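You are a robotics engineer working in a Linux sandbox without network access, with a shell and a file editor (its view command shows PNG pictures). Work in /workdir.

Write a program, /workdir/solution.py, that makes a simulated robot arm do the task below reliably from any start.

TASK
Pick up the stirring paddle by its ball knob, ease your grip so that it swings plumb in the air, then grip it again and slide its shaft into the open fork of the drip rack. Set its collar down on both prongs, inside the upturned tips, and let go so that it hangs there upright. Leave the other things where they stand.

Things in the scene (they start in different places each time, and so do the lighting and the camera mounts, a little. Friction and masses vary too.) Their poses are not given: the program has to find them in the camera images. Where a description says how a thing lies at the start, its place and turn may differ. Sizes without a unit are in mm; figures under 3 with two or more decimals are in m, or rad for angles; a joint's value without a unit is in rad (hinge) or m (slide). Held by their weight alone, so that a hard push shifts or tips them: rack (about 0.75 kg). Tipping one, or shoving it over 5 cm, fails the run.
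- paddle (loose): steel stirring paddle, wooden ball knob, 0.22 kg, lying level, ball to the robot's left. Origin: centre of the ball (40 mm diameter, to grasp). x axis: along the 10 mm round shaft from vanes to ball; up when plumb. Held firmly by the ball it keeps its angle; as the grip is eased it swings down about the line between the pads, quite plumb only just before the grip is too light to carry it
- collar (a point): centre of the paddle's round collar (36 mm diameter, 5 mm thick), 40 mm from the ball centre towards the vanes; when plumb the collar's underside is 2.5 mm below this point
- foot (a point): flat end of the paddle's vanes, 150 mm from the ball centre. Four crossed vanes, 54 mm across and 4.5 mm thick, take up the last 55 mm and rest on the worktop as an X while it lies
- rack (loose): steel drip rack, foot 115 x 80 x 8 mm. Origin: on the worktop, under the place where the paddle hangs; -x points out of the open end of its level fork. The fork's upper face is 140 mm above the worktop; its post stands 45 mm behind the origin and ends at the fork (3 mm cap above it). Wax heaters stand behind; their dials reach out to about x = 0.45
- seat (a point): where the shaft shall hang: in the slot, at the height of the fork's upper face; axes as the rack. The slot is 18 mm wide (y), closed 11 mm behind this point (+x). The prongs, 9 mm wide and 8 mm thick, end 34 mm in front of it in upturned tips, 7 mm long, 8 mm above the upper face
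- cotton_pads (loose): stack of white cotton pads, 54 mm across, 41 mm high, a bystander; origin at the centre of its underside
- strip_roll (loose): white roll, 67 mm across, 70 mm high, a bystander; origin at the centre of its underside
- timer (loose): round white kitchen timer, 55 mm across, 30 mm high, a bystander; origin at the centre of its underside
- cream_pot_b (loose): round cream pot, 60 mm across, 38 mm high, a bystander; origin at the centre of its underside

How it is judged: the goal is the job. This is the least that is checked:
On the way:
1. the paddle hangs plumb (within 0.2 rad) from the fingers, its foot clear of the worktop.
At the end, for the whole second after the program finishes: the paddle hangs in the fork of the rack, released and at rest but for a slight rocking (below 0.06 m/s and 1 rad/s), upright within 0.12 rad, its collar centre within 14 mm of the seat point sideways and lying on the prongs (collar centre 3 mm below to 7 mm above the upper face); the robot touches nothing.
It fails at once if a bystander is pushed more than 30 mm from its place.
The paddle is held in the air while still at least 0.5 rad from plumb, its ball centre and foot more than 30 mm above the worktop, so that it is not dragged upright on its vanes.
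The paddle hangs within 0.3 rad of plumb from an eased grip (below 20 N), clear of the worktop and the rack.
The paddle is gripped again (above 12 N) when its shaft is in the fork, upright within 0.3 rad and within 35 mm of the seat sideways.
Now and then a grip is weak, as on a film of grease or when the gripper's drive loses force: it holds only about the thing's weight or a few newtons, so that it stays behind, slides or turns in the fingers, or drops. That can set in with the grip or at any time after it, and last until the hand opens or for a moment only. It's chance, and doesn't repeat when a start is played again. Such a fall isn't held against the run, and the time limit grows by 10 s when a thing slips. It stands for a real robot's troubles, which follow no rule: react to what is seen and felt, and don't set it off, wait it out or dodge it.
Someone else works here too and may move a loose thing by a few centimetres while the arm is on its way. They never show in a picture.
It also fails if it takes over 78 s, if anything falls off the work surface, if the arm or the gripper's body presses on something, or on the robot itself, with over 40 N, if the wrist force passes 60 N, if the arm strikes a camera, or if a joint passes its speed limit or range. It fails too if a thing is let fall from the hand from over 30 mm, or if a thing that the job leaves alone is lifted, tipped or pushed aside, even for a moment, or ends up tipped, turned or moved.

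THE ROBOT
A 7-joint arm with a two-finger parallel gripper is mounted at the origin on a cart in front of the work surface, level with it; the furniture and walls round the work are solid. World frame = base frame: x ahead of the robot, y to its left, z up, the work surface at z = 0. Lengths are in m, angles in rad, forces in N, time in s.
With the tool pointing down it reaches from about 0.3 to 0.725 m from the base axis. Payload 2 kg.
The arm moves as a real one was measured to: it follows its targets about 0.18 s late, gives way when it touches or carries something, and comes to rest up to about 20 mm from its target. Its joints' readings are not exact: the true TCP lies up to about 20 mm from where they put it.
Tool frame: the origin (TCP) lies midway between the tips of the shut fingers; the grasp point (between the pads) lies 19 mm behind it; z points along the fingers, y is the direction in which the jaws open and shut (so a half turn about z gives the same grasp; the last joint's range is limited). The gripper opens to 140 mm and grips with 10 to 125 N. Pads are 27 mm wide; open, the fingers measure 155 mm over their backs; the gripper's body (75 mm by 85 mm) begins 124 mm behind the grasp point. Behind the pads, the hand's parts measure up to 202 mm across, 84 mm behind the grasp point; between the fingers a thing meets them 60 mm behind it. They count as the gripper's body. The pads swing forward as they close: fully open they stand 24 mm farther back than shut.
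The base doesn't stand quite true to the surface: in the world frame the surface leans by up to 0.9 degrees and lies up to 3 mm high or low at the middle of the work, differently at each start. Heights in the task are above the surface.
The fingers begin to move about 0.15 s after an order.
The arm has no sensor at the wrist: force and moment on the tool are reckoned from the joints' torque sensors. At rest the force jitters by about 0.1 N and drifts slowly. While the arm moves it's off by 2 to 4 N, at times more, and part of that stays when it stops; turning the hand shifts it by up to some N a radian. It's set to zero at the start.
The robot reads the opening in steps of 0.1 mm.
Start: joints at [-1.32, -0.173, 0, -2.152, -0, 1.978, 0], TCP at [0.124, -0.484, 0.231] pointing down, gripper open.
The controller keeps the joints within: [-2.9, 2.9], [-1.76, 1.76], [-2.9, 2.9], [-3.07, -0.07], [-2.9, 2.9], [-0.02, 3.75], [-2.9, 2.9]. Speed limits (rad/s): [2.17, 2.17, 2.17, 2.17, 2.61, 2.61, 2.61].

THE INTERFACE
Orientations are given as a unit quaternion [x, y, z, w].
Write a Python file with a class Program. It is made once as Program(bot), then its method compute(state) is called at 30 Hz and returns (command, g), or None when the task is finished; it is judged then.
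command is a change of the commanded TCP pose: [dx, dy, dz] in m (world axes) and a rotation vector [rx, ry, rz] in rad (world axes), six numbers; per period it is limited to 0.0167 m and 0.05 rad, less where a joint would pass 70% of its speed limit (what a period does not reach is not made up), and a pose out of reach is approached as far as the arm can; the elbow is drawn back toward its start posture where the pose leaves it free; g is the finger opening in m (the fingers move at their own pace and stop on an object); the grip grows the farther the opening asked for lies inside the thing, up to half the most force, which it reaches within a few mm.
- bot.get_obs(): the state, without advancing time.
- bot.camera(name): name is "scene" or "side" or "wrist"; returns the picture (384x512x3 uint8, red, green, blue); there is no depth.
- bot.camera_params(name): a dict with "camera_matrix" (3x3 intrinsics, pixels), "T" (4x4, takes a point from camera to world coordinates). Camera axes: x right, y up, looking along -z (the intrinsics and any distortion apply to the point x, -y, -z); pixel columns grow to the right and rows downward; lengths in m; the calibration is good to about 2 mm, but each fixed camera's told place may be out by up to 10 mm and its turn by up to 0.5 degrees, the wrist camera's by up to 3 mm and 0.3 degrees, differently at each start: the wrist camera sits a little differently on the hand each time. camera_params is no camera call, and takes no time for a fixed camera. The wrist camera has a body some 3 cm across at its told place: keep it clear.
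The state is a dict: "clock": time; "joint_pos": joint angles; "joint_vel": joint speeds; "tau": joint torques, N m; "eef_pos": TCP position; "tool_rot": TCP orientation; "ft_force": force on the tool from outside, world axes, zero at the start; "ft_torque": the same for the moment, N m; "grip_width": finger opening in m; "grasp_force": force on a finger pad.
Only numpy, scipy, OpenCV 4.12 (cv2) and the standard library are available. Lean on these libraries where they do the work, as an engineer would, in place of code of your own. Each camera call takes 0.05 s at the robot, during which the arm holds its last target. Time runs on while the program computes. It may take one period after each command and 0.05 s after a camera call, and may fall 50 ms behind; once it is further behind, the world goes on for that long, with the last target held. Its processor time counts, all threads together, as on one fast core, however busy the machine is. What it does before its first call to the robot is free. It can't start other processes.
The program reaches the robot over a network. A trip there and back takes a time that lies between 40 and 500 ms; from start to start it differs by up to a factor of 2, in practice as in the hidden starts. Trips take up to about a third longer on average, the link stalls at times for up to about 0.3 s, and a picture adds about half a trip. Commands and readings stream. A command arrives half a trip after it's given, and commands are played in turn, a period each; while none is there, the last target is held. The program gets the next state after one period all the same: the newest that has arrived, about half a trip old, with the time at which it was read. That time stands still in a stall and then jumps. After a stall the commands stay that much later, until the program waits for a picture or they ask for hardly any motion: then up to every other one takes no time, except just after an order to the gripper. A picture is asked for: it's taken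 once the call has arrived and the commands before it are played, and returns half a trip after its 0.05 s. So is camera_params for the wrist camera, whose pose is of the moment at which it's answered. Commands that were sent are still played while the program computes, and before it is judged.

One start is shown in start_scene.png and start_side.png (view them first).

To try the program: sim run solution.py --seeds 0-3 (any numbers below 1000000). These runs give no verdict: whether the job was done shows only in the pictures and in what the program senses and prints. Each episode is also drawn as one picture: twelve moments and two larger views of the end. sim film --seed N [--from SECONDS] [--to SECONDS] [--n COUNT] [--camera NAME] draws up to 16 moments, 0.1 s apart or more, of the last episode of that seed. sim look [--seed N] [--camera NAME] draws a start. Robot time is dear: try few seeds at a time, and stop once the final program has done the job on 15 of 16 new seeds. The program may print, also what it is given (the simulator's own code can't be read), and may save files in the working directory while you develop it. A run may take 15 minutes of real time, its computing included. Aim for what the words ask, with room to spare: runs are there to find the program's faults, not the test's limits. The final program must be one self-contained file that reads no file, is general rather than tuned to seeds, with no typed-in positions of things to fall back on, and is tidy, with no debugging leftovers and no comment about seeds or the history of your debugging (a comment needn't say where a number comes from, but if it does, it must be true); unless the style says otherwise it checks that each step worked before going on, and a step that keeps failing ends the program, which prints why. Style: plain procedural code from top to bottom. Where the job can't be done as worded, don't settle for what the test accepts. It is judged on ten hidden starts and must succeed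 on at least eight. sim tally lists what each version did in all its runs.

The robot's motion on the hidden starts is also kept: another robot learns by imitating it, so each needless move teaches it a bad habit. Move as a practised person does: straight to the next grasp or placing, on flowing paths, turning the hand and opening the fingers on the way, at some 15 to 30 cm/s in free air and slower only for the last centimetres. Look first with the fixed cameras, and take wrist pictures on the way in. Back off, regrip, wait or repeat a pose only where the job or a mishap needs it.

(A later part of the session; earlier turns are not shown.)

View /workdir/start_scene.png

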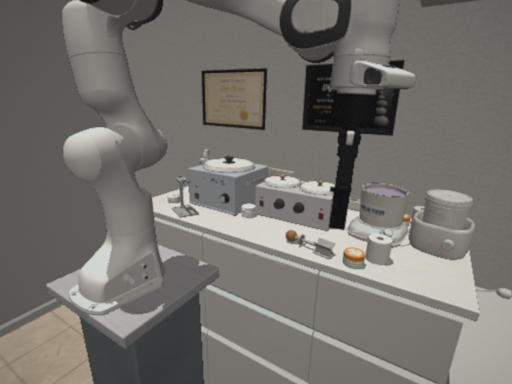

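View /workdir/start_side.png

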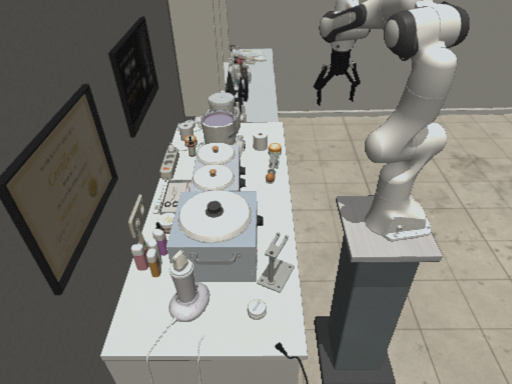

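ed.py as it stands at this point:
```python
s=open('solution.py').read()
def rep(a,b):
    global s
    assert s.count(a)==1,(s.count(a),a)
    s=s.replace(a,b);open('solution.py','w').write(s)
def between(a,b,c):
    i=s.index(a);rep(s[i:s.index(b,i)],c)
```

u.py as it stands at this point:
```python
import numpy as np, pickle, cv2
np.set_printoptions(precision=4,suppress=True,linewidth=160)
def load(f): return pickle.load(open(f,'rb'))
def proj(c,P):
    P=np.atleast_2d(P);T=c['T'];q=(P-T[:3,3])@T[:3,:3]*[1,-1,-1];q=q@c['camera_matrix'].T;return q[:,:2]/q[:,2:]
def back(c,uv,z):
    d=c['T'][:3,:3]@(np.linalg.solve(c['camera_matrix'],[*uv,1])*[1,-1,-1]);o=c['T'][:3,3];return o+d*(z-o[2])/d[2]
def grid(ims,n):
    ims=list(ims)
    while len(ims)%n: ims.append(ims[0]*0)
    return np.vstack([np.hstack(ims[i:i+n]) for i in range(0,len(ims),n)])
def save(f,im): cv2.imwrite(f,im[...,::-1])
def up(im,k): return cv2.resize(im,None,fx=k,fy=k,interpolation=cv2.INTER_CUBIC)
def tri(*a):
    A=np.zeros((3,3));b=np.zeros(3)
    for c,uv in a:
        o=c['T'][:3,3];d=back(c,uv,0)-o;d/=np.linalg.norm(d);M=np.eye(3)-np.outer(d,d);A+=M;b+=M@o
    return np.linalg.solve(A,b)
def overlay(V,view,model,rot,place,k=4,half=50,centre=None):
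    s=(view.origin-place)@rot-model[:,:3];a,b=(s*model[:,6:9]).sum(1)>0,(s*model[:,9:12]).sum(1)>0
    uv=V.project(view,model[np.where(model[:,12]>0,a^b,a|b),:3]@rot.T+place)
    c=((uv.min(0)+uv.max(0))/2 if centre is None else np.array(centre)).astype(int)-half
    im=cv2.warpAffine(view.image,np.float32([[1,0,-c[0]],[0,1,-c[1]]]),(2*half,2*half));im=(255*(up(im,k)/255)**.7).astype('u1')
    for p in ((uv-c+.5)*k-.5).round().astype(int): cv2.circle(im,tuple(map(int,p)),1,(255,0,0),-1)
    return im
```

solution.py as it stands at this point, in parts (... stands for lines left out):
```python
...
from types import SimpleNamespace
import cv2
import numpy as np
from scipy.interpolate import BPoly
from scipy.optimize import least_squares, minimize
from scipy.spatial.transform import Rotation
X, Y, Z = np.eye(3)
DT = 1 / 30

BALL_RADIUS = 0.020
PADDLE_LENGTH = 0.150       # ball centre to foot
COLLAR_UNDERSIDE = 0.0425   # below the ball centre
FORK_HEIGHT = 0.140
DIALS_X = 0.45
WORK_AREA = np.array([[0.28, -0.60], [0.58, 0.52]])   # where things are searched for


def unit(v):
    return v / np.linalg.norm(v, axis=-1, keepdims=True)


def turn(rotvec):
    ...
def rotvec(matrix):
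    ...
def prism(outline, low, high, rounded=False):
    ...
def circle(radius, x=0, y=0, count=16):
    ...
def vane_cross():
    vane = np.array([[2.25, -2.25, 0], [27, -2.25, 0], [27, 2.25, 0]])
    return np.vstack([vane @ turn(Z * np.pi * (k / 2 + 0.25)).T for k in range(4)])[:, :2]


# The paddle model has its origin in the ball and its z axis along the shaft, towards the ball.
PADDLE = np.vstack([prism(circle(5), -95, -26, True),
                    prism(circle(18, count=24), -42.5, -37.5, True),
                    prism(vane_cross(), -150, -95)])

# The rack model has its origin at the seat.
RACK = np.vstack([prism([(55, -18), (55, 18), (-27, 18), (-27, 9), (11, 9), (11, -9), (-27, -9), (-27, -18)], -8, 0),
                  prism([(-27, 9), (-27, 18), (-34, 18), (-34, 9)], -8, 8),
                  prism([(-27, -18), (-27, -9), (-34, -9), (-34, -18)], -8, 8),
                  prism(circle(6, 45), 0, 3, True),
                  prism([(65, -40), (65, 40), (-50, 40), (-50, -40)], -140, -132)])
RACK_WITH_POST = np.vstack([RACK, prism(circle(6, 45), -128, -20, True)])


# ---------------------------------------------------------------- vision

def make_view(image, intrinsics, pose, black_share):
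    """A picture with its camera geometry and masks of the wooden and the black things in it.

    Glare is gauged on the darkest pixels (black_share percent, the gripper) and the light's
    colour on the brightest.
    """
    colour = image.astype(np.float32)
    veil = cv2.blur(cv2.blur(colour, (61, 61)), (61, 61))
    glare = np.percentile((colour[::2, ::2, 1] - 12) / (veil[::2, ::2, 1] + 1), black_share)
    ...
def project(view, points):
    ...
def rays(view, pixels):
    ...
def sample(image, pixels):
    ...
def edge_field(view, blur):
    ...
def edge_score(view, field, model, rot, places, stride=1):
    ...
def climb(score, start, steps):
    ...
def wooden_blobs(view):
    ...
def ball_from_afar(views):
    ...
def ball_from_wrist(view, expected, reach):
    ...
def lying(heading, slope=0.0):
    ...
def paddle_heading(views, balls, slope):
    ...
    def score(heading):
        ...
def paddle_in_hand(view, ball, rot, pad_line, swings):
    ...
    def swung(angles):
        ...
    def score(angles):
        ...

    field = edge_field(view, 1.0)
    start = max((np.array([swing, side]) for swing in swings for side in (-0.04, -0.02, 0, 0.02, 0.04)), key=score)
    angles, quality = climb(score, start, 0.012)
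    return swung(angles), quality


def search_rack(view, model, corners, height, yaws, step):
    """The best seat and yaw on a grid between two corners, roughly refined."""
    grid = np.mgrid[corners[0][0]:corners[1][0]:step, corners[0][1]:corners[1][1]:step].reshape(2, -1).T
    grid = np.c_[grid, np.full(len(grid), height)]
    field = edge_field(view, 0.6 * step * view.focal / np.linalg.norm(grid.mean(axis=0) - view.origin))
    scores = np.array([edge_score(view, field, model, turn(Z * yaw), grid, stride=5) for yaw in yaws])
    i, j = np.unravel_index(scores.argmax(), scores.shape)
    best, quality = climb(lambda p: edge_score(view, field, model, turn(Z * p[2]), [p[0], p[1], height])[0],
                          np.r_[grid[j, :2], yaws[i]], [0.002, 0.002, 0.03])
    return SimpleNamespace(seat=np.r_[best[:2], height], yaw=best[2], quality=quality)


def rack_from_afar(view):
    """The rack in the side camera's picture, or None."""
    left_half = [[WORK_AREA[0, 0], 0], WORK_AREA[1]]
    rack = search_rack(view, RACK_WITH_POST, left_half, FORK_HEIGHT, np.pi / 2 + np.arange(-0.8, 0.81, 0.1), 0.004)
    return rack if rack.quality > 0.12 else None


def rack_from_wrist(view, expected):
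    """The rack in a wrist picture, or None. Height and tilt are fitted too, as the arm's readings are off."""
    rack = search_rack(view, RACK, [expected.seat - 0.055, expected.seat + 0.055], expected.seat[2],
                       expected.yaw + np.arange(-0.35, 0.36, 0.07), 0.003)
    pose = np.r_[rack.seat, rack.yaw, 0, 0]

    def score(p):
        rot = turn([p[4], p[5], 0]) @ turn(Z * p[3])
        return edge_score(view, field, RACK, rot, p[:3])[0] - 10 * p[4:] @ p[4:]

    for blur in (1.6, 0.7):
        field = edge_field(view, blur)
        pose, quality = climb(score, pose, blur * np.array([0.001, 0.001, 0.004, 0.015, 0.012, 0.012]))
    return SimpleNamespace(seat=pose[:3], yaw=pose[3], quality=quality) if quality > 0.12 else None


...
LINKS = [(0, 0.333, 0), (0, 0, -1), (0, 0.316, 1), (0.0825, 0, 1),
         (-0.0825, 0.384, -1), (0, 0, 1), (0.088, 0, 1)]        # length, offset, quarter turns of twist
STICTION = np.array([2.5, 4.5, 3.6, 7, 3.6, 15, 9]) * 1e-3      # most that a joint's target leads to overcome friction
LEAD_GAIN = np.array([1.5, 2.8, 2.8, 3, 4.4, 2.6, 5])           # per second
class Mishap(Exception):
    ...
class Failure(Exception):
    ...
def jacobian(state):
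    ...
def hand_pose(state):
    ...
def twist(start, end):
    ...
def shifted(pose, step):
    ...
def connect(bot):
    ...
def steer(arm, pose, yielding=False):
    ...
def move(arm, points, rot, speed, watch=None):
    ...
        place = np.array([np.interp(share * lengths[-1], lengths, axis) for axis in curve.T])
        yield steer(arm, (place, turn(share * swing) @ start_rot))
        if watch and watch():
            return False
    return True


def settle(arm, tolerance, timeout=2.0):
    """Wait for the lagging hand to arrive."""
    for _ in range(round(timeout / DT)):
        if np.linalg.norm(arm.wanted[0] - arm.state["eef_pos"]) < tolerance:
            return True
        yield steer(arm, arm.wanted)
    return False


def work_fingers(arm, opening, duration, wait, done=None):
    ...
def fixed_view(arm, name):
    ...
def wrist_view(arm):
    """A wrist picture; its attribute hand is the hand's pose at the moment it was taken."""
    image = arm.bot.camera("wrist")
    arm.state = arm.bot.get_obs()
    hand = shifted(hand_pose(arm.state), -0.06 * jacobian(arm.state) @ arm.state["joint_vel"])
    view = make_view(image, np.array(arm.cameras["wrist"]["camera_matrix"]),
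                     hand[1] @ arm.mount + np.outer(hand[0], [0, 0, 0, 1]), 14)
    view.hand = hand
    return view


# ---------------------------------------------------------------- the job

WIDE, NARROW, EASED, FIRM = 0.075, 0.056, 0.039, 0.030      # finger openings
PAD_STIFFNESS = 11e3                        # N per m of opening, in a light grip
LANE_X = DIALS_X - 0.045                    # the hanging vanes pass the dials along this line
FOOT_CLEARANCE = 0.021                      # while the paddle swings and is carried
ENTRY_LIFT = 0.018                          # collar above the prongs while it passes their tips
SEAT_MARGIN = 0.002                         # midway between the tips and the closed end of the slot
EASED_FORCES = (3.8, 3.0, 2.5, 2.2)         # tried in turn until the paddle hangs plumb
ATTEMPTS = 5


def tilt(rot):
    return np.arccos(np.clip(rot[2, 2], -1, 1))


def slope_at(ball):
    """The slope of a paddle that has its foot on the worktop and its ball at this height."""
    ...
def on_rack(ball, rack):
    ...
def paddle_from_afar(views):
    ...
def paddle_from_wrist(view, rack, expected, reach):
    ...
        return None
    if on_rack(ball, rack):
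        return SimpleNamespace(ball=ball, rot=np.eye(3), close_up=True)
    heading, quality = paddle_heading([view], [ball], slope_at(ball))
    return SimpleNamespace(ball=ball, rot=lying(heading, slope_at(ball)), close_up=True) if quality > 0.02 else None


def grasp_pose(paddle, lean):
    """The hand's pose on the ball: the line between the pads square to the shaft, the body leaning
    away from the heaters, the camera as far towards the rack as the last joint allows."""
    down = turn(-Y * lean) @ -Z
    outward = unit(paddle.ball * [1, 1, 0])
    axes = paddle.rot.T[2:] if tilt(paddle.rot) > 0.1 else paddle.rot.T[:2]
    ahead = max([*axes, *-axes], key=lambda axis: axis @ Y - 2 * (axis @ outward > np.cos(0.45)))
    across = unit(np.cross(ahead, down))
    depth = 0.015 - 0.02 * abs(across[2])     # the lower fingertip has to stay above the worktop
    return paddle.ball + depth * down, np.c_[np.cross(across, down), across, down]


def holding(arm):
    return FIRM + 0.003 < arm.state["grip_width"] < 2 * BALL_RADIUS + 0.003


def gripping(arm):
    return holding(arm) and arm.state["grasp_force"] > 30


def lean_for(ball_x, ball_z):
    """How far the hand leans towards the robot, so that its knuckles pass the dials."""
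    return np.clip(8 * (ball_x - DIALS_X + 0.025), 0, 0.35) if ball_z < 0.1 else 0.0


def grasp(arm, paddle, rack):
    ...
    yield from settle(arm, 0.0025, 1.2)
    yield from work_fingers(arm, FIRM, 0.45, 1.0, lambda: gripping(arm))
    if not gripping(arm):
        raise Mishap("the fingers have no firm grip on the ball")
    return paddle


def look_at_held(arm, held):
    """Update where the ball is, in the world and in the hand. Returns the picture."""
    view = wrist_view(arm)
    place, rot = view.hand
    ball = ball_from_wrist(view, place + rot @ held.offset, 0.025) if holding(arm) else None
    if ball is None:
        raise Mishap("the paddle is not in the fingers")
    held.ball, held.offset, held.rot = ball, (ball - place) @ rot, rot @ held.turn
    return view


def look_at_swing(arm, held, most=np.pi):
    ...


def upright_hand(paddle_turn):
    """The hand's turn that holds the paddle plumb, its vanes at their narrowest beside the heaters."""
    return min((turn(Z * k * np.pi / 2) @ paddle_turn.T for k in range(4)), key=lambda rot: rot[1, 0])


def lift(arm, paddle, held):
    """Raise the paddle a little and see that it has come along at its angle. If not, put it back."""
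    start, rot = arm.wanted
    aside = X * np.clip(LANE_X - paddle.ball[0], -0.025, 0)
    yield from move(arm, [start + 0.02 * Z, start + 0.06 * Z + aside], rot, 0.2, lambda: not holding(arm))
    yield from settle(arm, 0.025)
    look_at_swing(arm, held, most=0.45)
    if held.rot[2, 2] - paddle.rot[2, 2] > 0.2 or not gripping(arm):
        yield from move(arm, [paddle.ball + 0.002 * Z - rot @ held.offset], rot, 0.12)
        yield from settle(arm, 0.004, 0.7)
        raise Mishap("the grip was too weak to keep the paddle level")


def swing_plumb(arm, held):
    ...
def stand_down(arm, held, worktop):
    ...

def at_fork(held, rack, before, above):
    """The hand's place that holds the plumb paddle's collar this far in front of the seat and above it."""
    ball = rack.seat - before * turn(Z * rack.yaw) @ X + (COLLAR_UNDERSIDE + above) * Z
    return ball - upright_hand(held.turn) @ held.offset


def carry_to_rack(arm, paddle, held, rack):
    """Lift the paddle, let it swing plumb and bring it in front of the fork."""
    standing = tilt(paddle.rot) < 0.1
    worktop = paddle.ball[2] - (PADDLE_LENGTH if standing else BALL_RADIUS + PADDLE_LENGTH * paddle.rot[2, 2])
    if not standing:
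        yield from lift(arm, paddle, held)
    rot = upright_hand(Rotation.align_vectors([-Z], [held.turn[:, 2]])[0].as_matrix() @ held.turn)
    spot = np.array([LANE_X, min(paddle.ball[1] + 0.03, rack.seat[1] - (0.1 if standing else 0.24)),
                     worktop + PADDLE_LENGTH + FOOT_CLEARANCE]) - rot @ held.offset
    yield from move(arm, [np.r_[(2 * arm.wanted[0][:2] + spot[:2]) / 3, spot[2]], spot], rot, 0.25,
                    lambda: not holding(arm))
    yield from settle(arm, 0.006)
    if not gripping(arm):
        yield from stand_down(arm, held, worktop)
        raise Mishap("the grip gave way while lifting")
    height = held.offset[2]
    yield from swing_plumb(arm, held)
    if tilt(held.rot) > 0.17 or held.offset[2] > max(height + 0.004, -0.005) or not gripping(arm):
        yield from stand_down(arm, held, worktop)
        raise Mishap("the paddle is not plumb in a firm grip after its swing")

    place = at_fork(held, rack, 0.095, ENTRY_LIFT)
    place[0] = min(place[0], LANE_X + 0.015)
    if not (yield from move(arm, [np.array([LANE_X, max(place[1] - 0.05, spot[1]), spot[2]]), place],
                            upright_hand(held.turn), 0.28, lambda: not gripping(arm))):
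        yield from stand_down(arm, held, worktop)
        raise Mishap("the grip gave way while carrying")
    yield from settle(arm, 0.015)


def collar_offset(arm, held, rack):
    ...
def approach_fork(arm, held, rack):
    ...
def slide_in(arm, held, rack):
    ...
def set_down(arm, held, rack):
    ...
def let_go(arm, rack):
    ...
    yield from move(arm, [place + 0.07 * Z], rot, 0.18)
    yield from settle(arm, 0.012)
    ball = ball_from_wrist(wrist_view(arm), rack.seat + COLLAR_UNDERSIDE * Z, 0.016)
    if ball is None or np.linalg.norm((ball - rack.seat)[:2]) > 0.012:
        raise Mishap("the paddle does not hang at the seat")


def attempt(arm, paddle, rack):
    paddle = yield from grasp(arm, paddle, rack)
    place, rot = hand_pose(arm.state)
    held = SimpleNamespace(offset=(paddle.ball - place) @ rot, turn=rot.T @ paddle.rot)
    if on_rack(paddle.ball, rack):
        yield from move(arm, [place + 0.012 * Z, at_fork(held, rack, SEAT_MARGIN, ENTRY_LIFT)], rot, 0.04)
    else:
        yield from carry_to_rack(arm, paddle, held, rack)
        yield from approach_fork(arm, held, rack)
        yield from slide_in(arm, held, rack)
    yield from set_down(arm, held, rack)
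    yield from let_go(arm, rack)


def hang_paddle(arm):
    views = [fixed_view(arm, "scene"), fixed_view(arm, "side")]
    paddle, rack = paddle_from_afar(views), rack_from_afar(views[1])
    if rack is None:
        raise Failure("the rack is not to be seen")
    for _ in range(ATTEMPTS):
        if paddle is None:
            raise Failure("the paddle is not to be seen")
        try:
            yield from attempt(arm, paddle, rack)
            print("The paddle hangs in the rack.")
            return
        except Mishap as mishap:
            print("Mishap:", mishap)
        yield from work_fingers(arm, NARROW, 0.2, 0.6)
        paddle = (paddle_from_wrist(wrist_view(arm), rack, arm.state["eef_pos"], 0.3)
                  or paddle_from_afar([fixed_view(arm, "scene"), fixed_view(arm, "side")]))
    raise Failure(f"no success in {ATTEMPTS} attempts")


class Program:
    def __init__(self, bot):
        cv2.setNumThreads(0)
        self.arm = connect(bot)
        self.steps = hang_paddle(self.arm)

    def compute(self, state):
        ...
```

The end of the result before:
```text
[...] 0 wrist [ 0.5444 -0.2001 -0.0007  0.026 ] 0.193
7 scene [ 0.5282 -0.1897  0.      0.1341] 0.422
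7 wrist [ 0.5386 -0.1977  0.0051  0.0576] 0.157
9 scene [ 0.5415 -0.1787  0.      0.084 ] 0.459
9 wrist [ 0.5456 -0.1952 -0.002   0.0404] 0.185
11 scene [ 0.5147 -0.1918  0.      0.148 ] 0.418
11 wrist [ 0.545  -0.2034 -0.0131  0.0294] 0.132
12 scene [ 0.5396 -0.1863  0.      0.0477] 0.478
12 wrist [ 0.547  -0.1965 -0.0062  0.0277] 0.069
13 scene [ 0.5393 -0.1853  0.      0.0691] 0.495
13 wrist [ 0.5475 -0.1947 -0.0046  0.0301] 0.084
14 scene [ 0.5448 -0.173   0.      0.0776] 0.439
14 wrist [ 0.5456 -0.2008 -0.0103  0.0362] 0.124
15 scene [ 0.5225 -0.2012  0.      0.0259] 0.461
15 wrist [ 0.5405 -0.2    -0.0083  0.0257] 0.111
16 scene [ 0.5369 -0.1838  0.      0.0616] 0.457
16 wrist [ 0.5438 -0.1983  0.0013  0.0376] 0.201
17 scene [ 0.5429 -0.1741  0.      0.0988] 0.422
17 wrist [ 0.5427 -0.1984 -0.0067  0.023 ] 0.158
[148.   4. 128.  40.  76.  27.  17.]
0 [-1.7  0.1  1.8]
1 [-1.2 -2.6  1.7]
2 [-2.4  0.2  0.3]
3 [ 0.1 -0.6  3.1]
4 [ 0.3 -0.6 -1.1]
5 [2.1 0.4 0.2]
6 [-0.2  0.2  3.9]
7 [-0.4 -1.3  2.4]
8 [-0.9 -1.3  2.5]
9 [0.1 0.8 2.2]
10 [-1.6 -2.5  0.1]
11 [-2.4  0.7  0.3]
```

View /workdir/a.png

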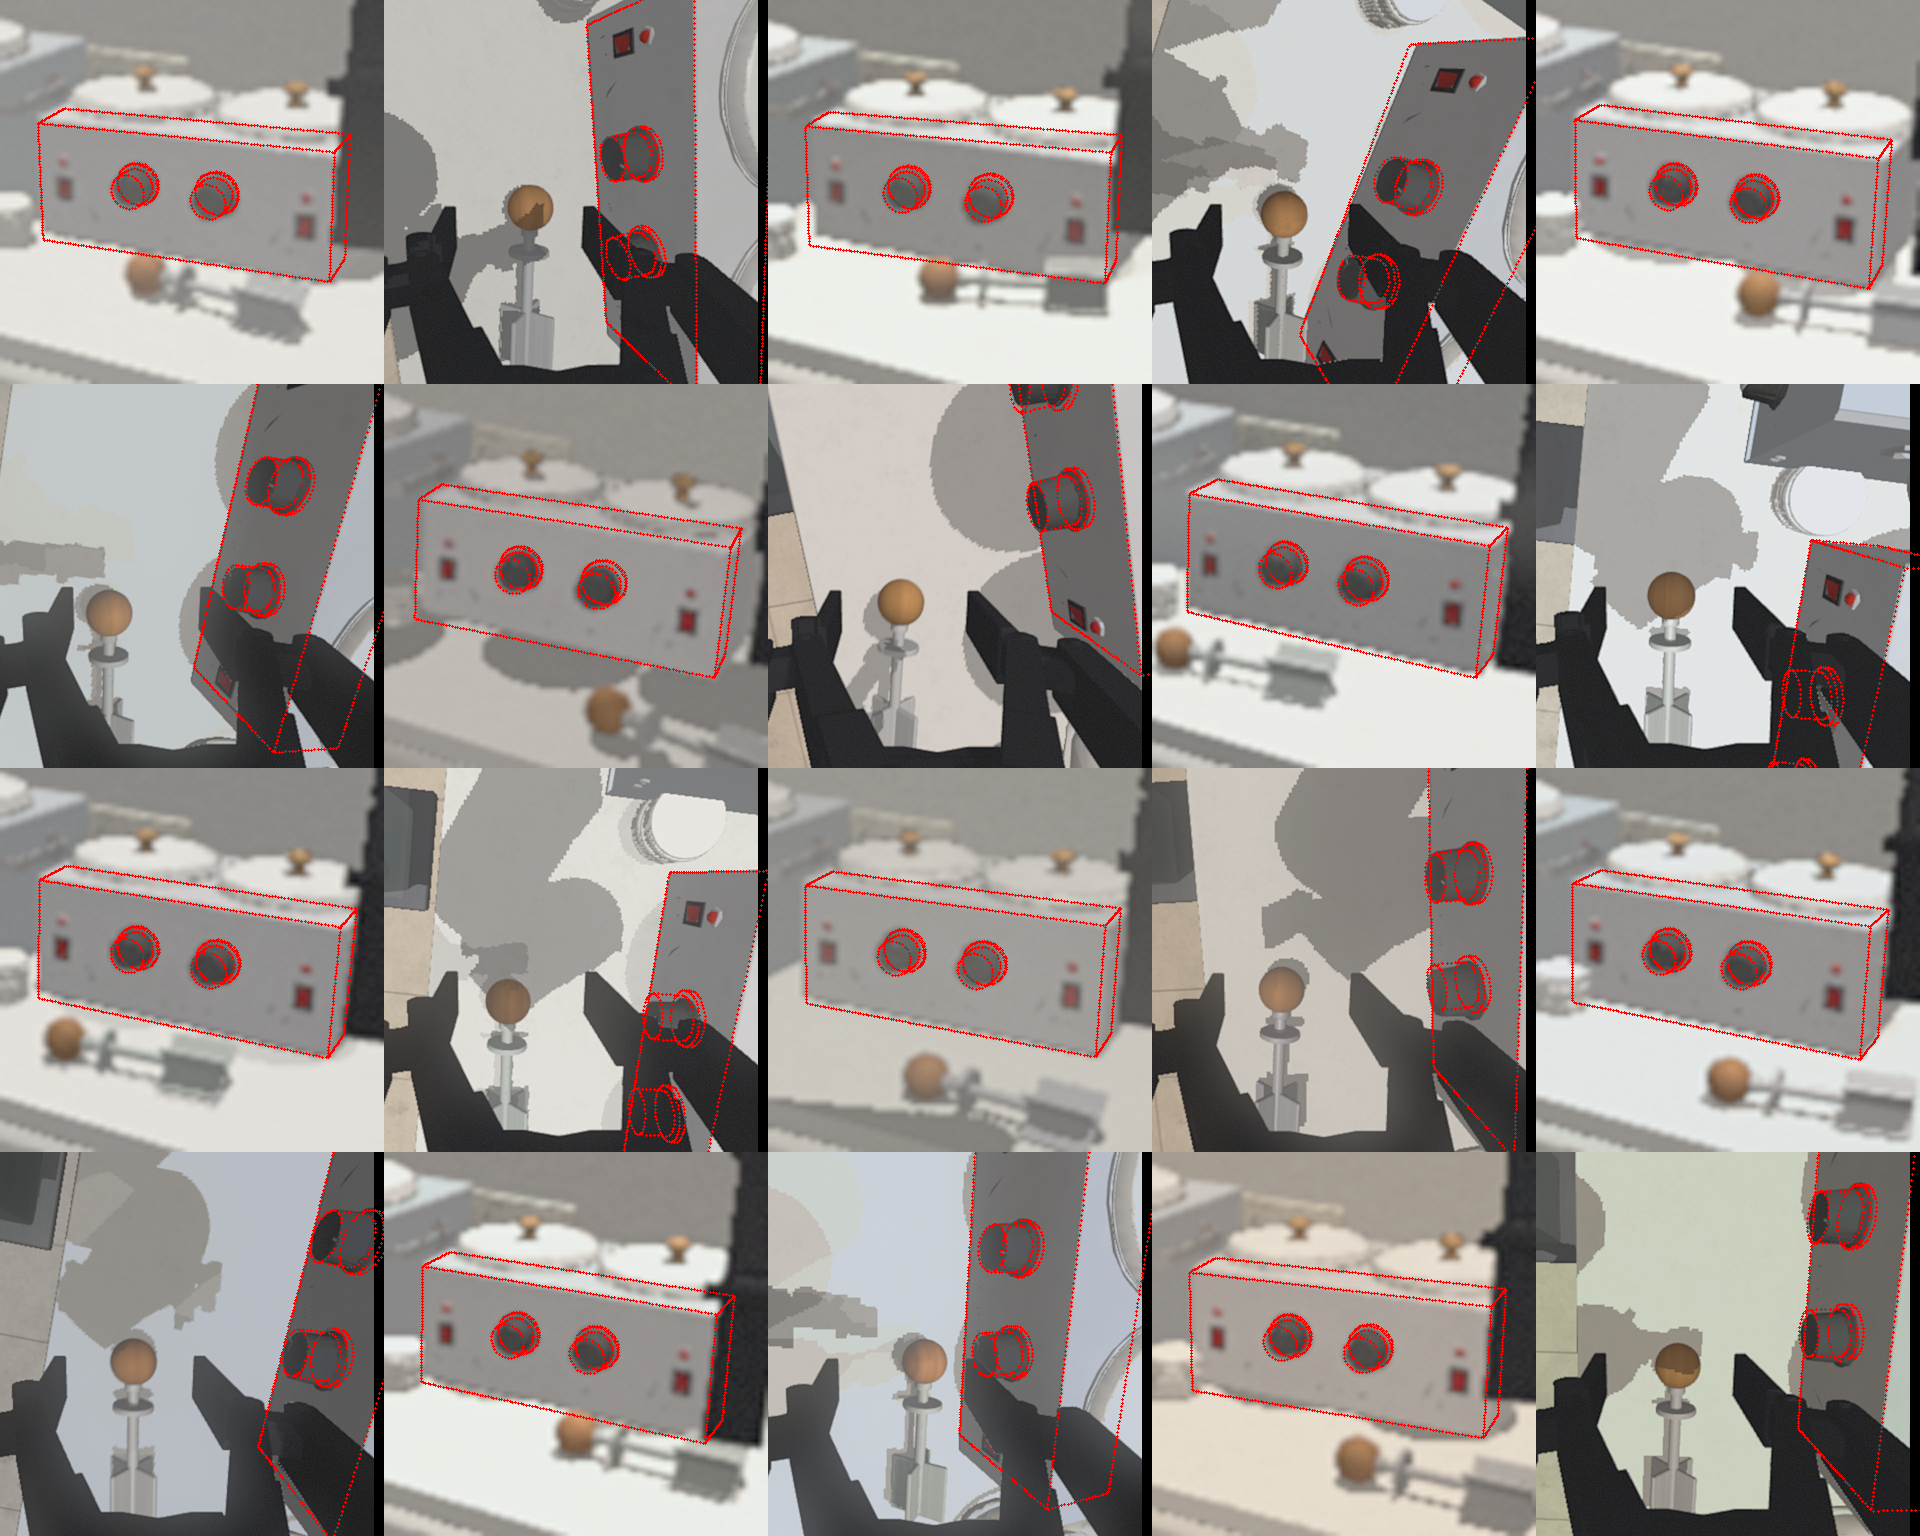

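```bash
cd /workdir; cp solution.py v2.py; cp d/r*.pkl old/; python3 - <<'E'
from ed import *
rep('''-128, -20, True)])
''','''-128, -20, True)])

# The front of the twin heater behind the paddle: x along its face, y up, z out of the face.
DIAL_SPACING, DIAL_LENGTH = 0.079, 0.027
HEATER = np.vstack([prism([(-146, 2), (146, 2), (146, 124), (-146, 124)], -60, 0)]
                   + [prism(circle(radius, side * 500 * DIAL_SPACING, 73), low, high, True)
                      for side in (-1, 1) for radius, low, high in ((21, 0, 4), (17, 6, 1000 * DIAL_LENGTH))])
''')
between("def search_rack","def rack_from_afar",'''def search(view, model, corners, height, yaws, step, posture=np.eye(3)):
    """Place, yaw and quality of a model's best match on a level grid between two corners."""
    grid = np.mgrid[corners[0][0]:corners[1][0]:step, corners[0][1]:corners[1][1]:step].reshape(2, -1).T
    grid = np.c_[grid, np.full(len(grid), height)]
    field = edge_field(view, 0.6 * step * view.focal / np.linalg.norm(grid.mean(axis=0) - view.origin))
    scores = np.array([edge_score(view, field, model, turn(Z * yaw) @ posture, grid, stride=5) for yaw in yaws])
    i, j = np.unravel_index(scores.argmax(), scores.shape)
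    best, quality = climb(lambda p: edge_score(view, field, model, turn(Z * p[2]) @ posture, [p[0], p[1], height])[0],
                          np.r_[grid[j, :2], yaws[i]], [0.002, 0.002, 0.03])
    return np.r_[best[:2], height], best[2], quality


def find_heater(view, corners, worktop, step):
    """The twin heater, facing the robot, or None."""
    facing = np.c_[-Y, Z, -X]
    place, yaw, _ = search(view, HEATER, corners, worktop, (-0.04, 0, 0.04), step, facing)
    field = edge_field(view, 1.2)
    pose, quality = climb(lambda p: edge_score(view, field, HEATER, turn(Z * p[3]) @ facing, p[:3])[0],
                          np.r_[place, yaw], [0.002, 0.002, 0.002, 0.01])
    return SimpleNamespace(place=pose[:3], rot=turn(Z * pose[3]) @ facing) if quality > 0.06 else None


''')
between("    rack = search_rack(view, RACK_WITH_POST","def rack_from_wrist",'''    yaws = np.pi / 2 + np.arange(-0.8, 0.81, 0.1)
    seat, yaw, quality = search(view, RACK_WITH_POST, left_half, FORK_HEIGHT, yaws, 0.004)
    return SimpleNamespace(seat=seat, yaw=yaw) if quality > 0.12 else None


''')
between("    rack = search_rack(view, RACK,","\n    def score(p)",'''    seat, yaw, _ = search(view, RACK, [expected.seat - 0.06, expected.seat + 0.06], expected.seat[2],
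                          expected.yaw + np.arange(-0.35, 0.36, 0.07), 0.003)
    pose = np.r_[seat, yaw, 0, 0]
''')
rep("yaw=pose[3], quality=quality) if quality > 0.12","yaw=pose[3]) if quality > 0.15")
rep('''    view.hand = hand
    return view
''','''    view.hand = hand
    return view


def calibrate_wrist(arm):
    """Correct the wrist camera's place on the hand from where it sees the tips of the fully open fingers."""
    view = wrist_view(arm)
    place, rot = view.hand
    rows, values = [], []
    for side in (1, -1):
        corner = place + rot @ [-PAD_HALF_WIDTH, side * 0.070, -0.0245]
        u, v = project(view, corner).round().astype(int) - 14
        ys, xs = np.nonzero(view.black[v:v + 28, u:u + 29])
        if len(ys) == 0:
            return
        pixel = [u + side * ((side * xs[ys < ys.min() + 4]).max() + 0.5), v + ys.min() - 0.5]
        rows.append(np.cross(np.eye(3), rays(view, pixel)))
        values.append(rows[-1] @ (corner - view.origin))
    shift = np.linalg.lstsq(np.vstack(rows), np.hstack(values), rcond=None)[0] @ rot
    if np.abs(shift).max() < 0.005:
        arm.mount[:, 3] += shift
''')
rep("DIALS_X = 0.45\n","PAD_HALF_WIDTH = 0.0135\nDIALS_X = 0.45              # no heater reaches farther out\n")
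between("def grasp_pose","def holding",'''def hand_clearance(places, rots, heater):
    """The least gap between the heater and the narrowly opened hand, for each of its poses."""
    points = HEATER[::2, :3] @ heater.rot.T + heater.place
    points = points[(np.abs(points[:, 1] - places[:, 1].mean()) < 0.13) & (HEATER[::2, 2] > -0.001)]
    local = np.float32(points - places[:, None]) @ np.float32(rots)
    wide, across, behind = np.abs(local[..., 0]), np.abs(local[..., 1]), -local[..., 2]
    return np.min([np.maximum(np.maximum(wide - half_width, across - NARROW / 2 - thickness), start - behind).min(1)
                   for half_width, thickness, start in HAND_PARTS], axis=0)


def grasp_poses(paddle, angles):
    """The hand's places, turns and depths on the ball, for rows of lean, pitch and skew.

    The hand leans about the shaft and pitches about the line between the pads. Skew turns that
    line out of square with the shaft. The camera goes as far to the left as the last joint allows.
    """
    outward = unit(paddle.ball * [1, 1, 0])
    axes = unit((paddle.rot.T[2:] if tilt(paddle.rot) > 0.1 else paddle.rot.T[:2]) * [1, 1, 0])
    ahead = max([*axes, *-axes], key=lambda axis: axis @ Y - 2 * (axis @ outward > np.cos(0.45)))
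    rots = np.c_[-ahead, np.cross(Z, ahead), -Z] @ Rotation.from_euler("ZXY", angles[:, [2, 0, 1]]).as_matrix()
    # The lowest corner of the fingertips has to stay above the worktop.
    room = BALL_RADIUS - np.abs(rots[:, 2, :2]) @ [PAD_HALF_WIDTH, NARROW / 2 + HAND_PARTS[0][1]]
    depths = np.minimum(0.016, room / -rots[:, 2, 2])
    return paddle.ball + depths[:, None] * rots[:, :, 2], rots, depths


def plan_grasp(paddle, heater, angles):
    """The most upright grasp that clears the heater, near the given angles, and whether it will do for the swing."""
    options = np.mgrid[-0.4:0.41:0.05, -0.6:0.61:0.1, -0.5:0.51:0.5].reshape(3, -1).T
    places, rots, depths = grasp_poses(paddle, options)
    usable = (depths > 0.006) & (rots[:, 0, 2] > -0.1)
    options, depths = options[usable], depths[usable]
    shortfall = np.maximum(0.005 - hand_clearance(places[usable], rots[usable], heater), 0)
    sound = (depths > 0.011) & (np.abs(options[:, 2]) < 0.1)
    best = np.argmin(np.abs(options) @ [1, 0.7, 0.3] + 0.4 * np.abs(options - angles).sum(1) + ~sound + 500 * shortfall)
    return options[best], sound[best]


''')
between("def lean_for","def look_at_held",'''def reach(arm, points, rot, speed, tolerance):
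    """Move the empty hand and wait for it to arrive; back away if it meets something."""
    def blocked():
        return np.linalg.norm(arm.state["ft_force"] - force) > 11

    force, bias = np.array(arm.state["ft_force"]), arm.bias
    if (yield from move(arm, points, rot, speed, blocked)):
        yield from settle(arm, tolerance, 1.2, blocked)
    place, rot = hand_pose(arm.state)
    if blocked() and np.linalg.norm(points[-1] - place) > 0.004:
        arm.wanted, arm.bias, arm.history = (place, rot), bias, [(arm.state["clock"], (place, rot))]
        yield from move(arm, [place - 0.05 * rot[:, 2]], rot, 0.15)
        raise Mishap("the hand met something on its way to the ball")


def grasp(arm, paddle, rack, heater):
    """Go in on the ball, looking twice on the way, and close on it.

    Returns the paddle as last seen and whether the grasp will do for the swing.
    """
    def aim():
        (place,), (rot,), _ = grasp_poses(paddle, angles[None])
        gap = (place - arm.wanted[0]) @ rot
        astray = np.linalg.norm(gap[:2]) + 0.05 * np.linalg.norm(rotvec(rot @ arm.wanted[1].T))
        return place, rot, gap[2], astray

    angles, sound = plan_grasp(paddle, heater, np.zeros(3))
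    for distance, opening, speed, tolerance in ((0.10, WIDE, 0.32, 0.02), (0.043, NARROW, 0.15, 0.008)):
        place, rot, height, astray = aim()
        if paddle.close_up and height < distance + 0.01 and astray < 2 * tolerance:
            continue
        stop = place - distance * rot[:, 2]
        rise = [arm.wanted[0] + Z * (distance - height)] if height < 0.04 else []
        tight = hand_clearance(stop[None], rot[None], heater)[0] < 0.02 and height < 0.13
        lead_in = [place - 0.11 * rot[:, 2]] * 3 if tight and not rise else [stop - 0.15 * astray * rot[:, 2]]
        arm.opening = opening
        yield from reach(arm, [*rise, *lead_in, stop], rot, min(speed, 0.1) if tight else speed, tolerance)
        view = wrist_view(arm)
        paddle = paddle_from_wrist(view, rack, paddle.ball, 0.09)
        if paddle is None:
            raise Mishap("the paddle is not where it was seen")
        if opening == WIDE and heater.place[0] - paddle.ball[0] < 0.12 and paddle.ball[2] < 0.045:
            seen = find_heater(view, [heater.place - 0.035, heater.place + 0.035], paddle.ball[2] - BALL_RADIUS, 0.003)
            if seen:
                heater.place, heater.rot = seen.place, seen.rot
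        if opening == WIDE or aim()[3] > 0.012:
            angles, sound = plan_grasp(paddle, heater, angles)

    place, rot, height, astray = aim()
    above = place - height * rot[:, 2]
    arm.opening = NARROW
    if astray > 0.012:
        yield from reach(arm, [above], rot, 0.1, 0.008)
    yield from reach(arm, [(above + place) / 2, place], rot, 0.07, 0.0025)
    # A hard grip would squeeze the ball out from between the very tips of the fingers.
    opening, force = (FIRM, 30) if sound else (EASED - 0.001, 5)
    yield from work_fingers(arm, opening, 0.45, 1.0, lambda: holding(arm) and arm.state["grasp_force"] > force)
    if not holding(arm) or arm.state["grasp_force"] <= force:
        raise Mishap("the fingers have no grip on the ball")
    return paddle, sound


def draw_out(arm, paddle, heater):
    """Draw the ball away from the heater and let go of it where the hand has room for a proper grasp."""
    start, rot = arm.wanted
    end = start + X * min(heater.place[0] - 0.09 - paddle.ball[0], -0.015)
    yield from move(arm, [start + 0.006 * Z, end + 0.006 * Z, end + 0.002 * Z], rot, 0.08)
    yield from settle(arm, 0.005, 0.6)


''')
rep('''def settle(arm, tolerance, timeout=2.0):''','''def settle(arm, tolerance, timeout=2.0, watch=None):''')
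rep('''< tolerance:
            return True
        yield steer(arm, arm.wanted)
    return False
''','''< tolerance or (watch and watch()):
            return
        yield steer(arm, arm.wanted)
''')
between("def lift(arm","    yield from settle(arm, 0.025)",'''def lift(arm, paddle, held, heater):
    """Raise the paddle a little and see that it has come along at its angle. If not, put it back.

    Whatever lies under the dials is first brought out from there.
    """
    start, rot = arm.wanted
    shaft = (np.linspace(paddle.ball, paddle.ball - PADDLE_LENGTH * paddle.rot[:, 2]) - heater.place) @ heater.rot
    overlap = DIAL_LENGTH + 0.036 - shaft[np.abs(shaft[:, 0]) < DIAL_SPACING / 2 + 0.045, 2]
    aside = -X * overlap.max(initial=0)
    yield from move(arm, [start + 0.006 * Z] + [start + 0.008 * Z + aside] * 3 + [start + 0.06 * Z + aside], rot,
                    0.12 if aside.any() else 0.2, lambda: not holding(arm))
''')
rep("[paddle.ball + 0.002 * Z - rot @ held.offset]","[paddle.ball + aside + 0.002 * Z - rot @ held.offset]")
rep("def carry_to_rack(arm, paddle, held, rack):","def carry_to_rack(arm, paddle, held, rack, heater):");rep("lift(arm, paddle, held)\n","lift(arm, paddle, held, heater)\n")
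rep('''def attempt(arm, paddle, rack):
    paddle = yield from grasp(arm, paddle, rack)
''','''def hang_up(arm, paddle, rack, heater):
    """Everything from the closed grasp to the hanging paddle."""
''')
rep("carry_to_rack(arm, paddle, held, rack)\n","carry_to_rack(arm, paddle, held, rack, heater)\n")
between("def hang_paddle","        except Mishap",'''def do_job(arm):
    calibrate_wrist(arm)
    views = [fixed_view(arm, "scene"), fixed_view(arm, "side")]
    paddle, rack = paddle_from_afar(views), rack_from_afar(views[1])
    if paddle is None or rack is None:
        raise Failure(f"the {'rack' if paddle else 'paddle'} is not to be seen")
    heater = find_heater(views[0], [[DIALS_X, WORK_AREA[0, 1]], [DIALS_X + 0.17, 0]], paddle.ball[2] - BALL_RADIUS, 0.006)
    if heater is None:
        raise Failure("the heater behind the paddle is not to be seen")
    for _ in range(ATTEMPTS):
        try:
            paddle, sound = yield from grasp(arm, paddle, rack, heater)
            if sound:
                yield from hang_up(arm, paddle, rack, heater)
                print("The paddle hangs in the rack.")
                return
            yield from draw_out(arm, paddle, heater)
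''')
rep('''fixed_view(arm, "side")]))
''','''fixed_view(arm, "side")]))
        if paddle is None:
            raise Failure("the paddle is no longer to be seen")
''')
rep("hang_paddle(self.arm)","do_job(self.arm)");rep("= 0.075, 0.056","= 0.080, 0.054");rep("ATTEMPTS = 5",'''ATTEMPTS = 6
# Pad, finger and knuckle: half width, thickness outside the opening, distance behind the TCP.
HAND_PARTS = [(PAD_HALF_WIDTH, 0.0075, 0), (0.0145, 0.016, 0.045), (0.018, 0.030, 0.072)]''')
E
cat > t.py <<'E'
from u import *
import time
from solution import *
for n in (0,7,9,11,12,13,14,15,16,17):
    L,P=load('old/r%d.pkl'%n)
    for v in P[:4]: w=make_view(v.image,np.eye(3),np.eye(4),14 if v.name=='wrist' else .1);v.wood,v.black=w.wood,w.black
    p=paddle_from_afar(P[:2]);t=time.process_time();h=find_heater(P[0],[[.45,-.6],[.62,0]],p.ball[2]-.02,.006);t1=time.process_time();a,s=plan_grasp(p,h,np.zeros(3));t2=time.process_time()
    w=paddle_from_wrist(P[2],SimpleNamespace(seat=Z),p.ball,.09);H=find_heater(P[2],[h.place-.035,h.place+.035],w.ball[2]-.02,.003)
    print(n,h.place,p.ball,a,s,'|',H and H.place,w.ball,H and plan_grasp(w,H,a),round(t1-t,2),round(t2-t1,2))
    if n==0:
        o=load('d/p2.pkl')[1][3][3];pl,r=hand_pose(o);print('   contact p2 (opening +3)',hand_clearance(pl[None],r[None],H)-.003)
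    if n==16:
        H16=H
        for l in L:
            if 4<l[0]['clock']<5.6 and round(l[0]['clock']*30)%4==0: pl,r=hand_pose(l[0]);print('   %.2f %.4f %.1f'%(l[0]['clock'],hand_clearance(pl[None],r[None],H)[0]-.001,l[0]['grasp_force']))
H=H16
for hd in (1.35,1.6,1.95):
  print(hd)
  for dx in (.1,.085,.07,.06,.05,.04,.03):
    o=[]
    for dy in np.arange(-.1,.101,.02):
        p=SimpleNamespace(ball=H.place+[-dx,dy,.02],rot=lying(hd));a,s=plan_grasp(p,H,np.zeros(3));pl,r,d=grasp_poses(p,a[None]);o.append('%s%2.0f,%2.0f,%2.0f c%-3.0f'%(' ' if s else '*',*(a*10),hand_clearance(pl,r,H)[0]*1e3))
    print('%.3f'%dx,*o)
E
python3 t.py
```

```text
0 [ 0.56   -0.1824 -0.0009] [ 0.4609 -0.1892  0.0183] [0. 0. 0.] True | [ 0.539  -0.1958  0.0092] [ 0.4664 -0.2028  0.0237] (array([0.25, 0.  , 0.  ]), np.True_) 0.07 0.01
   contact p2 (opening +3) [-0.0018]
7 [ 0.5382 -0.1875 -0.0006] [ 0.4684 -0.2099  0.019 ] [0.2 0.  0. ] True | [ 0.541  -0.1992  0.0051] [ 0.4707 -0.2212  0.0224] (array([0.15, 0.1 , 0.  ]), np.True_) 0.06 0.0
9 [ 0.5069 -0.1939  0.0175] [ 0.4611 -0.2517  0.0155] [ 0.05 -0.3   0.5 ] False | [ 0.5402 -0.2072  0.0076] [ 0.4413 -0.2852  0.0232] (array([0., 0., 0.]), np.True_) 0.09 0.0
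11 [ 0.5239 -0.1881 -0.0007] [ 0.4213 -0.2893  0.0133] [0. 0. 0.] True | [ 0.5422 -0.2024 -0.0044] [ 0.4136 -0.3071  0.0148] (array([0., 0., 0.]), np.True_) 0.08 0.0
12 [ 0.5304 -0.19    0.0069] [ 0.4221 -0.0958  0.0199] [0. 0. 0.] True | [ 0.5439 -0.1942  0.0015] [ 0.4245 -0.1052  0.0228] (array([0., 0., 0.]), np.True_) 0.08 0.0
13 [ 0.5359 -0.1856  0.0044] [ 0.4164 -0.1362  0.0242] [0. 0. 0.] True | [ 0.5458 -0.1929  0.0017] [ 0.4127 -0.1724  0.0216] (array([0., 0., 0.]), np.True_) 0.06 0.0
14 [ 0.5175 -0.1837  0.0141] [ 0.4088 -0.2266  0.0236] [0. 0. 0.] True | [ 0.5444 -0.1794 -0.0057] [ 0.4049 -0.2495  0.0217] (array([0., 0., 0.]), np.True_) 0.08 0.0
15 [ 0.5409 -0.1931 -0.0038] [ 0.4045 -0.2712  0.0103] [0. 0. 0.] True | None [ 0.4086 -0.2813  0.0153] None 0.08 0.0
16 [ 0.5502 -0.1779 -0.0017] [ 0.4714 -0.2421  0.0249] [0.15 0.   0.  ] True | [ 0.5403 -0.2001  0.0084] [ 0.4914 -0.2574  0.0275] (array([ 0.1, -0.5,  0. ]), np.True_) 0.08 0.0
   4.52 0.0017 0.4
   4.55 0.0016 0.5
   4.65 0.0016 0.7
   4.68 0.0017 0.7
   4.92 0.0011 0.2
   4.95 0.0011 0.2
   5.05 0.0004 0.2
   5.08 0.0001 0.1
   5.32 0.0018 2.0
   5.35 0.0020 2.3
   5.45 0.0023 2.5
   5.48 0.0022 2.6
17 [ 0.5262 -0.1829  0.0095] [ 0.4148 -0.2639  0.0298] [0. 0. 0.] True | [ 0.5407 -0.1989 -0.    ] [ 0.4257 -0.2788  0.0194] (array([0., 0., 0.]), np.True_) 0.07 0.0
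1.35
0.100   0, 0, 0 c36    0, 0, 0 c21    0, 0, 0 c14    0, 0, 0 c12    0, 0, 0 c16    0, 0, 0 c19    0, 0, 0 c12    0, 0, 0 c10    0, 0, 0 c13    0, 0, 0 c18    0, 0, 0 c22 
0.085   0, 0, 0 c25    0, 0, 0 c18    1, 0, 0 c6     1, 0, 0 c5     1, 0, 0 c7     0, 0, 0 c6     0,-1, 0 c5     2, 0, 0 c5     1, 0, 0 c6     0, 0, 0 c6     0, 0, 0 c13 
0.070   0, 0, 0 c11    0, 0, 0 c11    0,-2, 0 c5     0,-5, 0 c5     2, 0, 0 c6     2, 0, 0 c9     2,-2, 0 c5     1,-5, 0 c4     2, 0, 0 c4     0, 2, 0 c6     0, 0, 0 c7  
0.060   0, 0, 0 c8     0, 0, 0 c7     0,-2, 0 c6     0,-6, 0 c5   * 4, 0, 0 c6     2, 0, 0 c5     1,-2, 0 c4   * 4, 0, 0 c5   * 4, 0, 0 c6     2, 1, 0 c6     1, 0, 0 c5  
0.050   2, 0, 0 c7     2, 0, 0 c7     1,-3, 0 c8    -0,-6, 0 c4   * 2, 2,-5 c5     2, 1, 0 c5   * 2,-1, 5 c6   * 0,-4, 5 c5   * 2, 2,-5 c5     2, 1, 0 c4     2, 0, 0 c5  
0.040   2, 0, 0 c7     2, 0, 0 c6     2,-3, 0 c4   * 0,-5, 5 c6   * 3, 3,-5 c4   * 4, 1, 0 c4   * 3,-3, 5 c8   * 2,-6, 5 c5   * 2, 3,-5 c7   * 4, 1, 0 c7   * 3, 0, 0 c5  
0.030 * 4, 0, 0 c6   * 4, 0, 0 c5   * 2,-4, 0 c5   *-2,-6, 5 c5   * 3, 3,-5 c3   * 4, 0, 0 c3   * 3,-3, 5 c3   * 2,-6, 5 c0   * 2, 5,-5 c4   * 4, 0,-5 c5   * 4, 0, 0 c5  
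1.6
0.100   0, 0, 0 c22    0, 0, 0 c18    0, 0, 0 c18    0, 0, 0 c17    0, 0, 0 c17    0, 0, 0 c16    0, 0, 0 c15    0, 0, 0 c15    0, 0, 0 c14    0, 0, 0 c13    0, 0, 0 c28 
0.085   0, 0, 0 c23    0, 0, 0 c6     0, 0, 0 c6     0, 0, 0 c5     1, 0, 0 c8     1, 0, 0 c7     1, 0, 0 c6     1, 0, 0 c6     1, 0, 0 c5     0, 0, 0 c8     0, 0, 0 c24 
0.070   0, 0, 0 c16    0,-1, 0 c8     0,-4, 0 c6     2, 0, 0 c4     1, 3, 0 c5     2, 0, 0 c5     2,-3, 0 c5     2, 0, 0 c3     0, 3, 0 c6     0, 0, 0 c6     0, 0, 0 c9  
0.060   0, 0, 0 c6     0,-1, 0 c5     0,-4, 0 c5   * 4, 0, 0 c7     1, 3, 0 c3     2, 0, 0 c6   * 4, 0, 0 c5   * 4, 0, 0 c6     0, 4, 0 c6     0, 1, 0 c5     1, 0, 0 c10 
0.050   1, 0, 0 c6     1,-1, 0 c6     1,-4, 0 c5   * 0,-5, 5 c5     1, 3, 0 c3     2, 0, 0 c6   * 3,-2, 5 c6   * 0, 5,-5 c7     2, 3, 0 c3     2, 0, 0 c7     2, 0, 0 c9  
0.040   2, 0, 0 c6     2, 0, 0 c6   * 1,-3, 5 c7   * 0,-6, 5 c5   * 3, 2,-5 c5     2, 0, 0 c4   * 3,-3, 5 c4   * 0, 6,-5 c5   * 2, 3,-5 c6     2, 0, 0 c5     2, 0, 0 c4  
0.030 * 3, 0, 0 c6   * 3,-1, 0 c5   * 2,-4, 5 c6   *-0,-6, 5 c2   * 3, 3,-5 c3   * 4, 0, 0 c3   * 3,-3, 5 c2   * 0, 6,-5 c2   * 2, 5,-5 c5   * 4, 0, 0 c6   * 4, 0, 0 c8  
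1.95
0.100   0, 0, 0 c29    0, 0, 0 c21    0, 0, 0 c14    0, 0, 0 c11    0, 0, 0 c13    0, 0, 0 c18    0, 0, 0 c11    0, 0, 0 c10    0, 0, 0 c13    0, 0, 0 c30    0, 0, 0 c30 
0.085   0, 0, 0 c15    0, 0, 0 c7     1, 0, 0 c7     1, 0, 0 c5     0, 0, 0 c7     0, 0, 0 c7     2, 0, 0 c7     2, 0, 0 c5     0, 0, 0 c7     0, 0, 0 c18    0, 0, 0 c19 
0.070   0, 0, 0 c5     2, 0, 0 c6     2, 0, 0 c7     0, 4, 0 c5     1, 1, 0 c5     2, 0, 0 c8     2, 0, 0 c4     0, 4, 0 c6     0, 1, 0 c7     0, 0, 0 c6     0, 0, 0 c7  
0.060   0, 0, 0 c6     2,-2, 0 c5   * 4, 0, 0 c6   * 4, 0, 0 c7     2, 1, 0 c6     2, 0, 0 c5   * 4, 0, 0 c5     0, 5, 0 c7     1, 1, 0 c6     1, 0, 0 c7     1, 0, 0 c5  
0.050   2, 0, 0 c7   * 2, 0, 5 c8   * 1,-3, 5 c6   * 0, 3,-5 c7   * 2, 2, 0 c5   * 3, 0, 5 c5   * 0, 6,-5 c6     0, 6, 0 c7     2, 2, 0 c7     2, 0, 0 c5     2, 0, 0 c6  
0.040   2, 0, 0 c6   * 2, 0, 5 c7   * 2,-4, 5 c5   * 2, 5,-5 c7   * 2, 2,-5 c7   * 3, 0, 5 c5   * 2,-3, 5 c2     0, 6, 0 c4     0, 6, 0 c5     1, 5, 0 c4   * 4, 0, 0 c8  
0.030 * 4, 0, 0 c5   * 4, 0, 5 c7   * 2,-5, 5 c5   * 2, 6,-5 c3   * 3, 3,-5 c4   * 4, 0, 5 c4   * 2,-3, 5 c-1  *-1, 6,-5 c4   * 0, 4,-5 c5   * 4, 2, 0 c5   * 4, 0, 5 c5
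```

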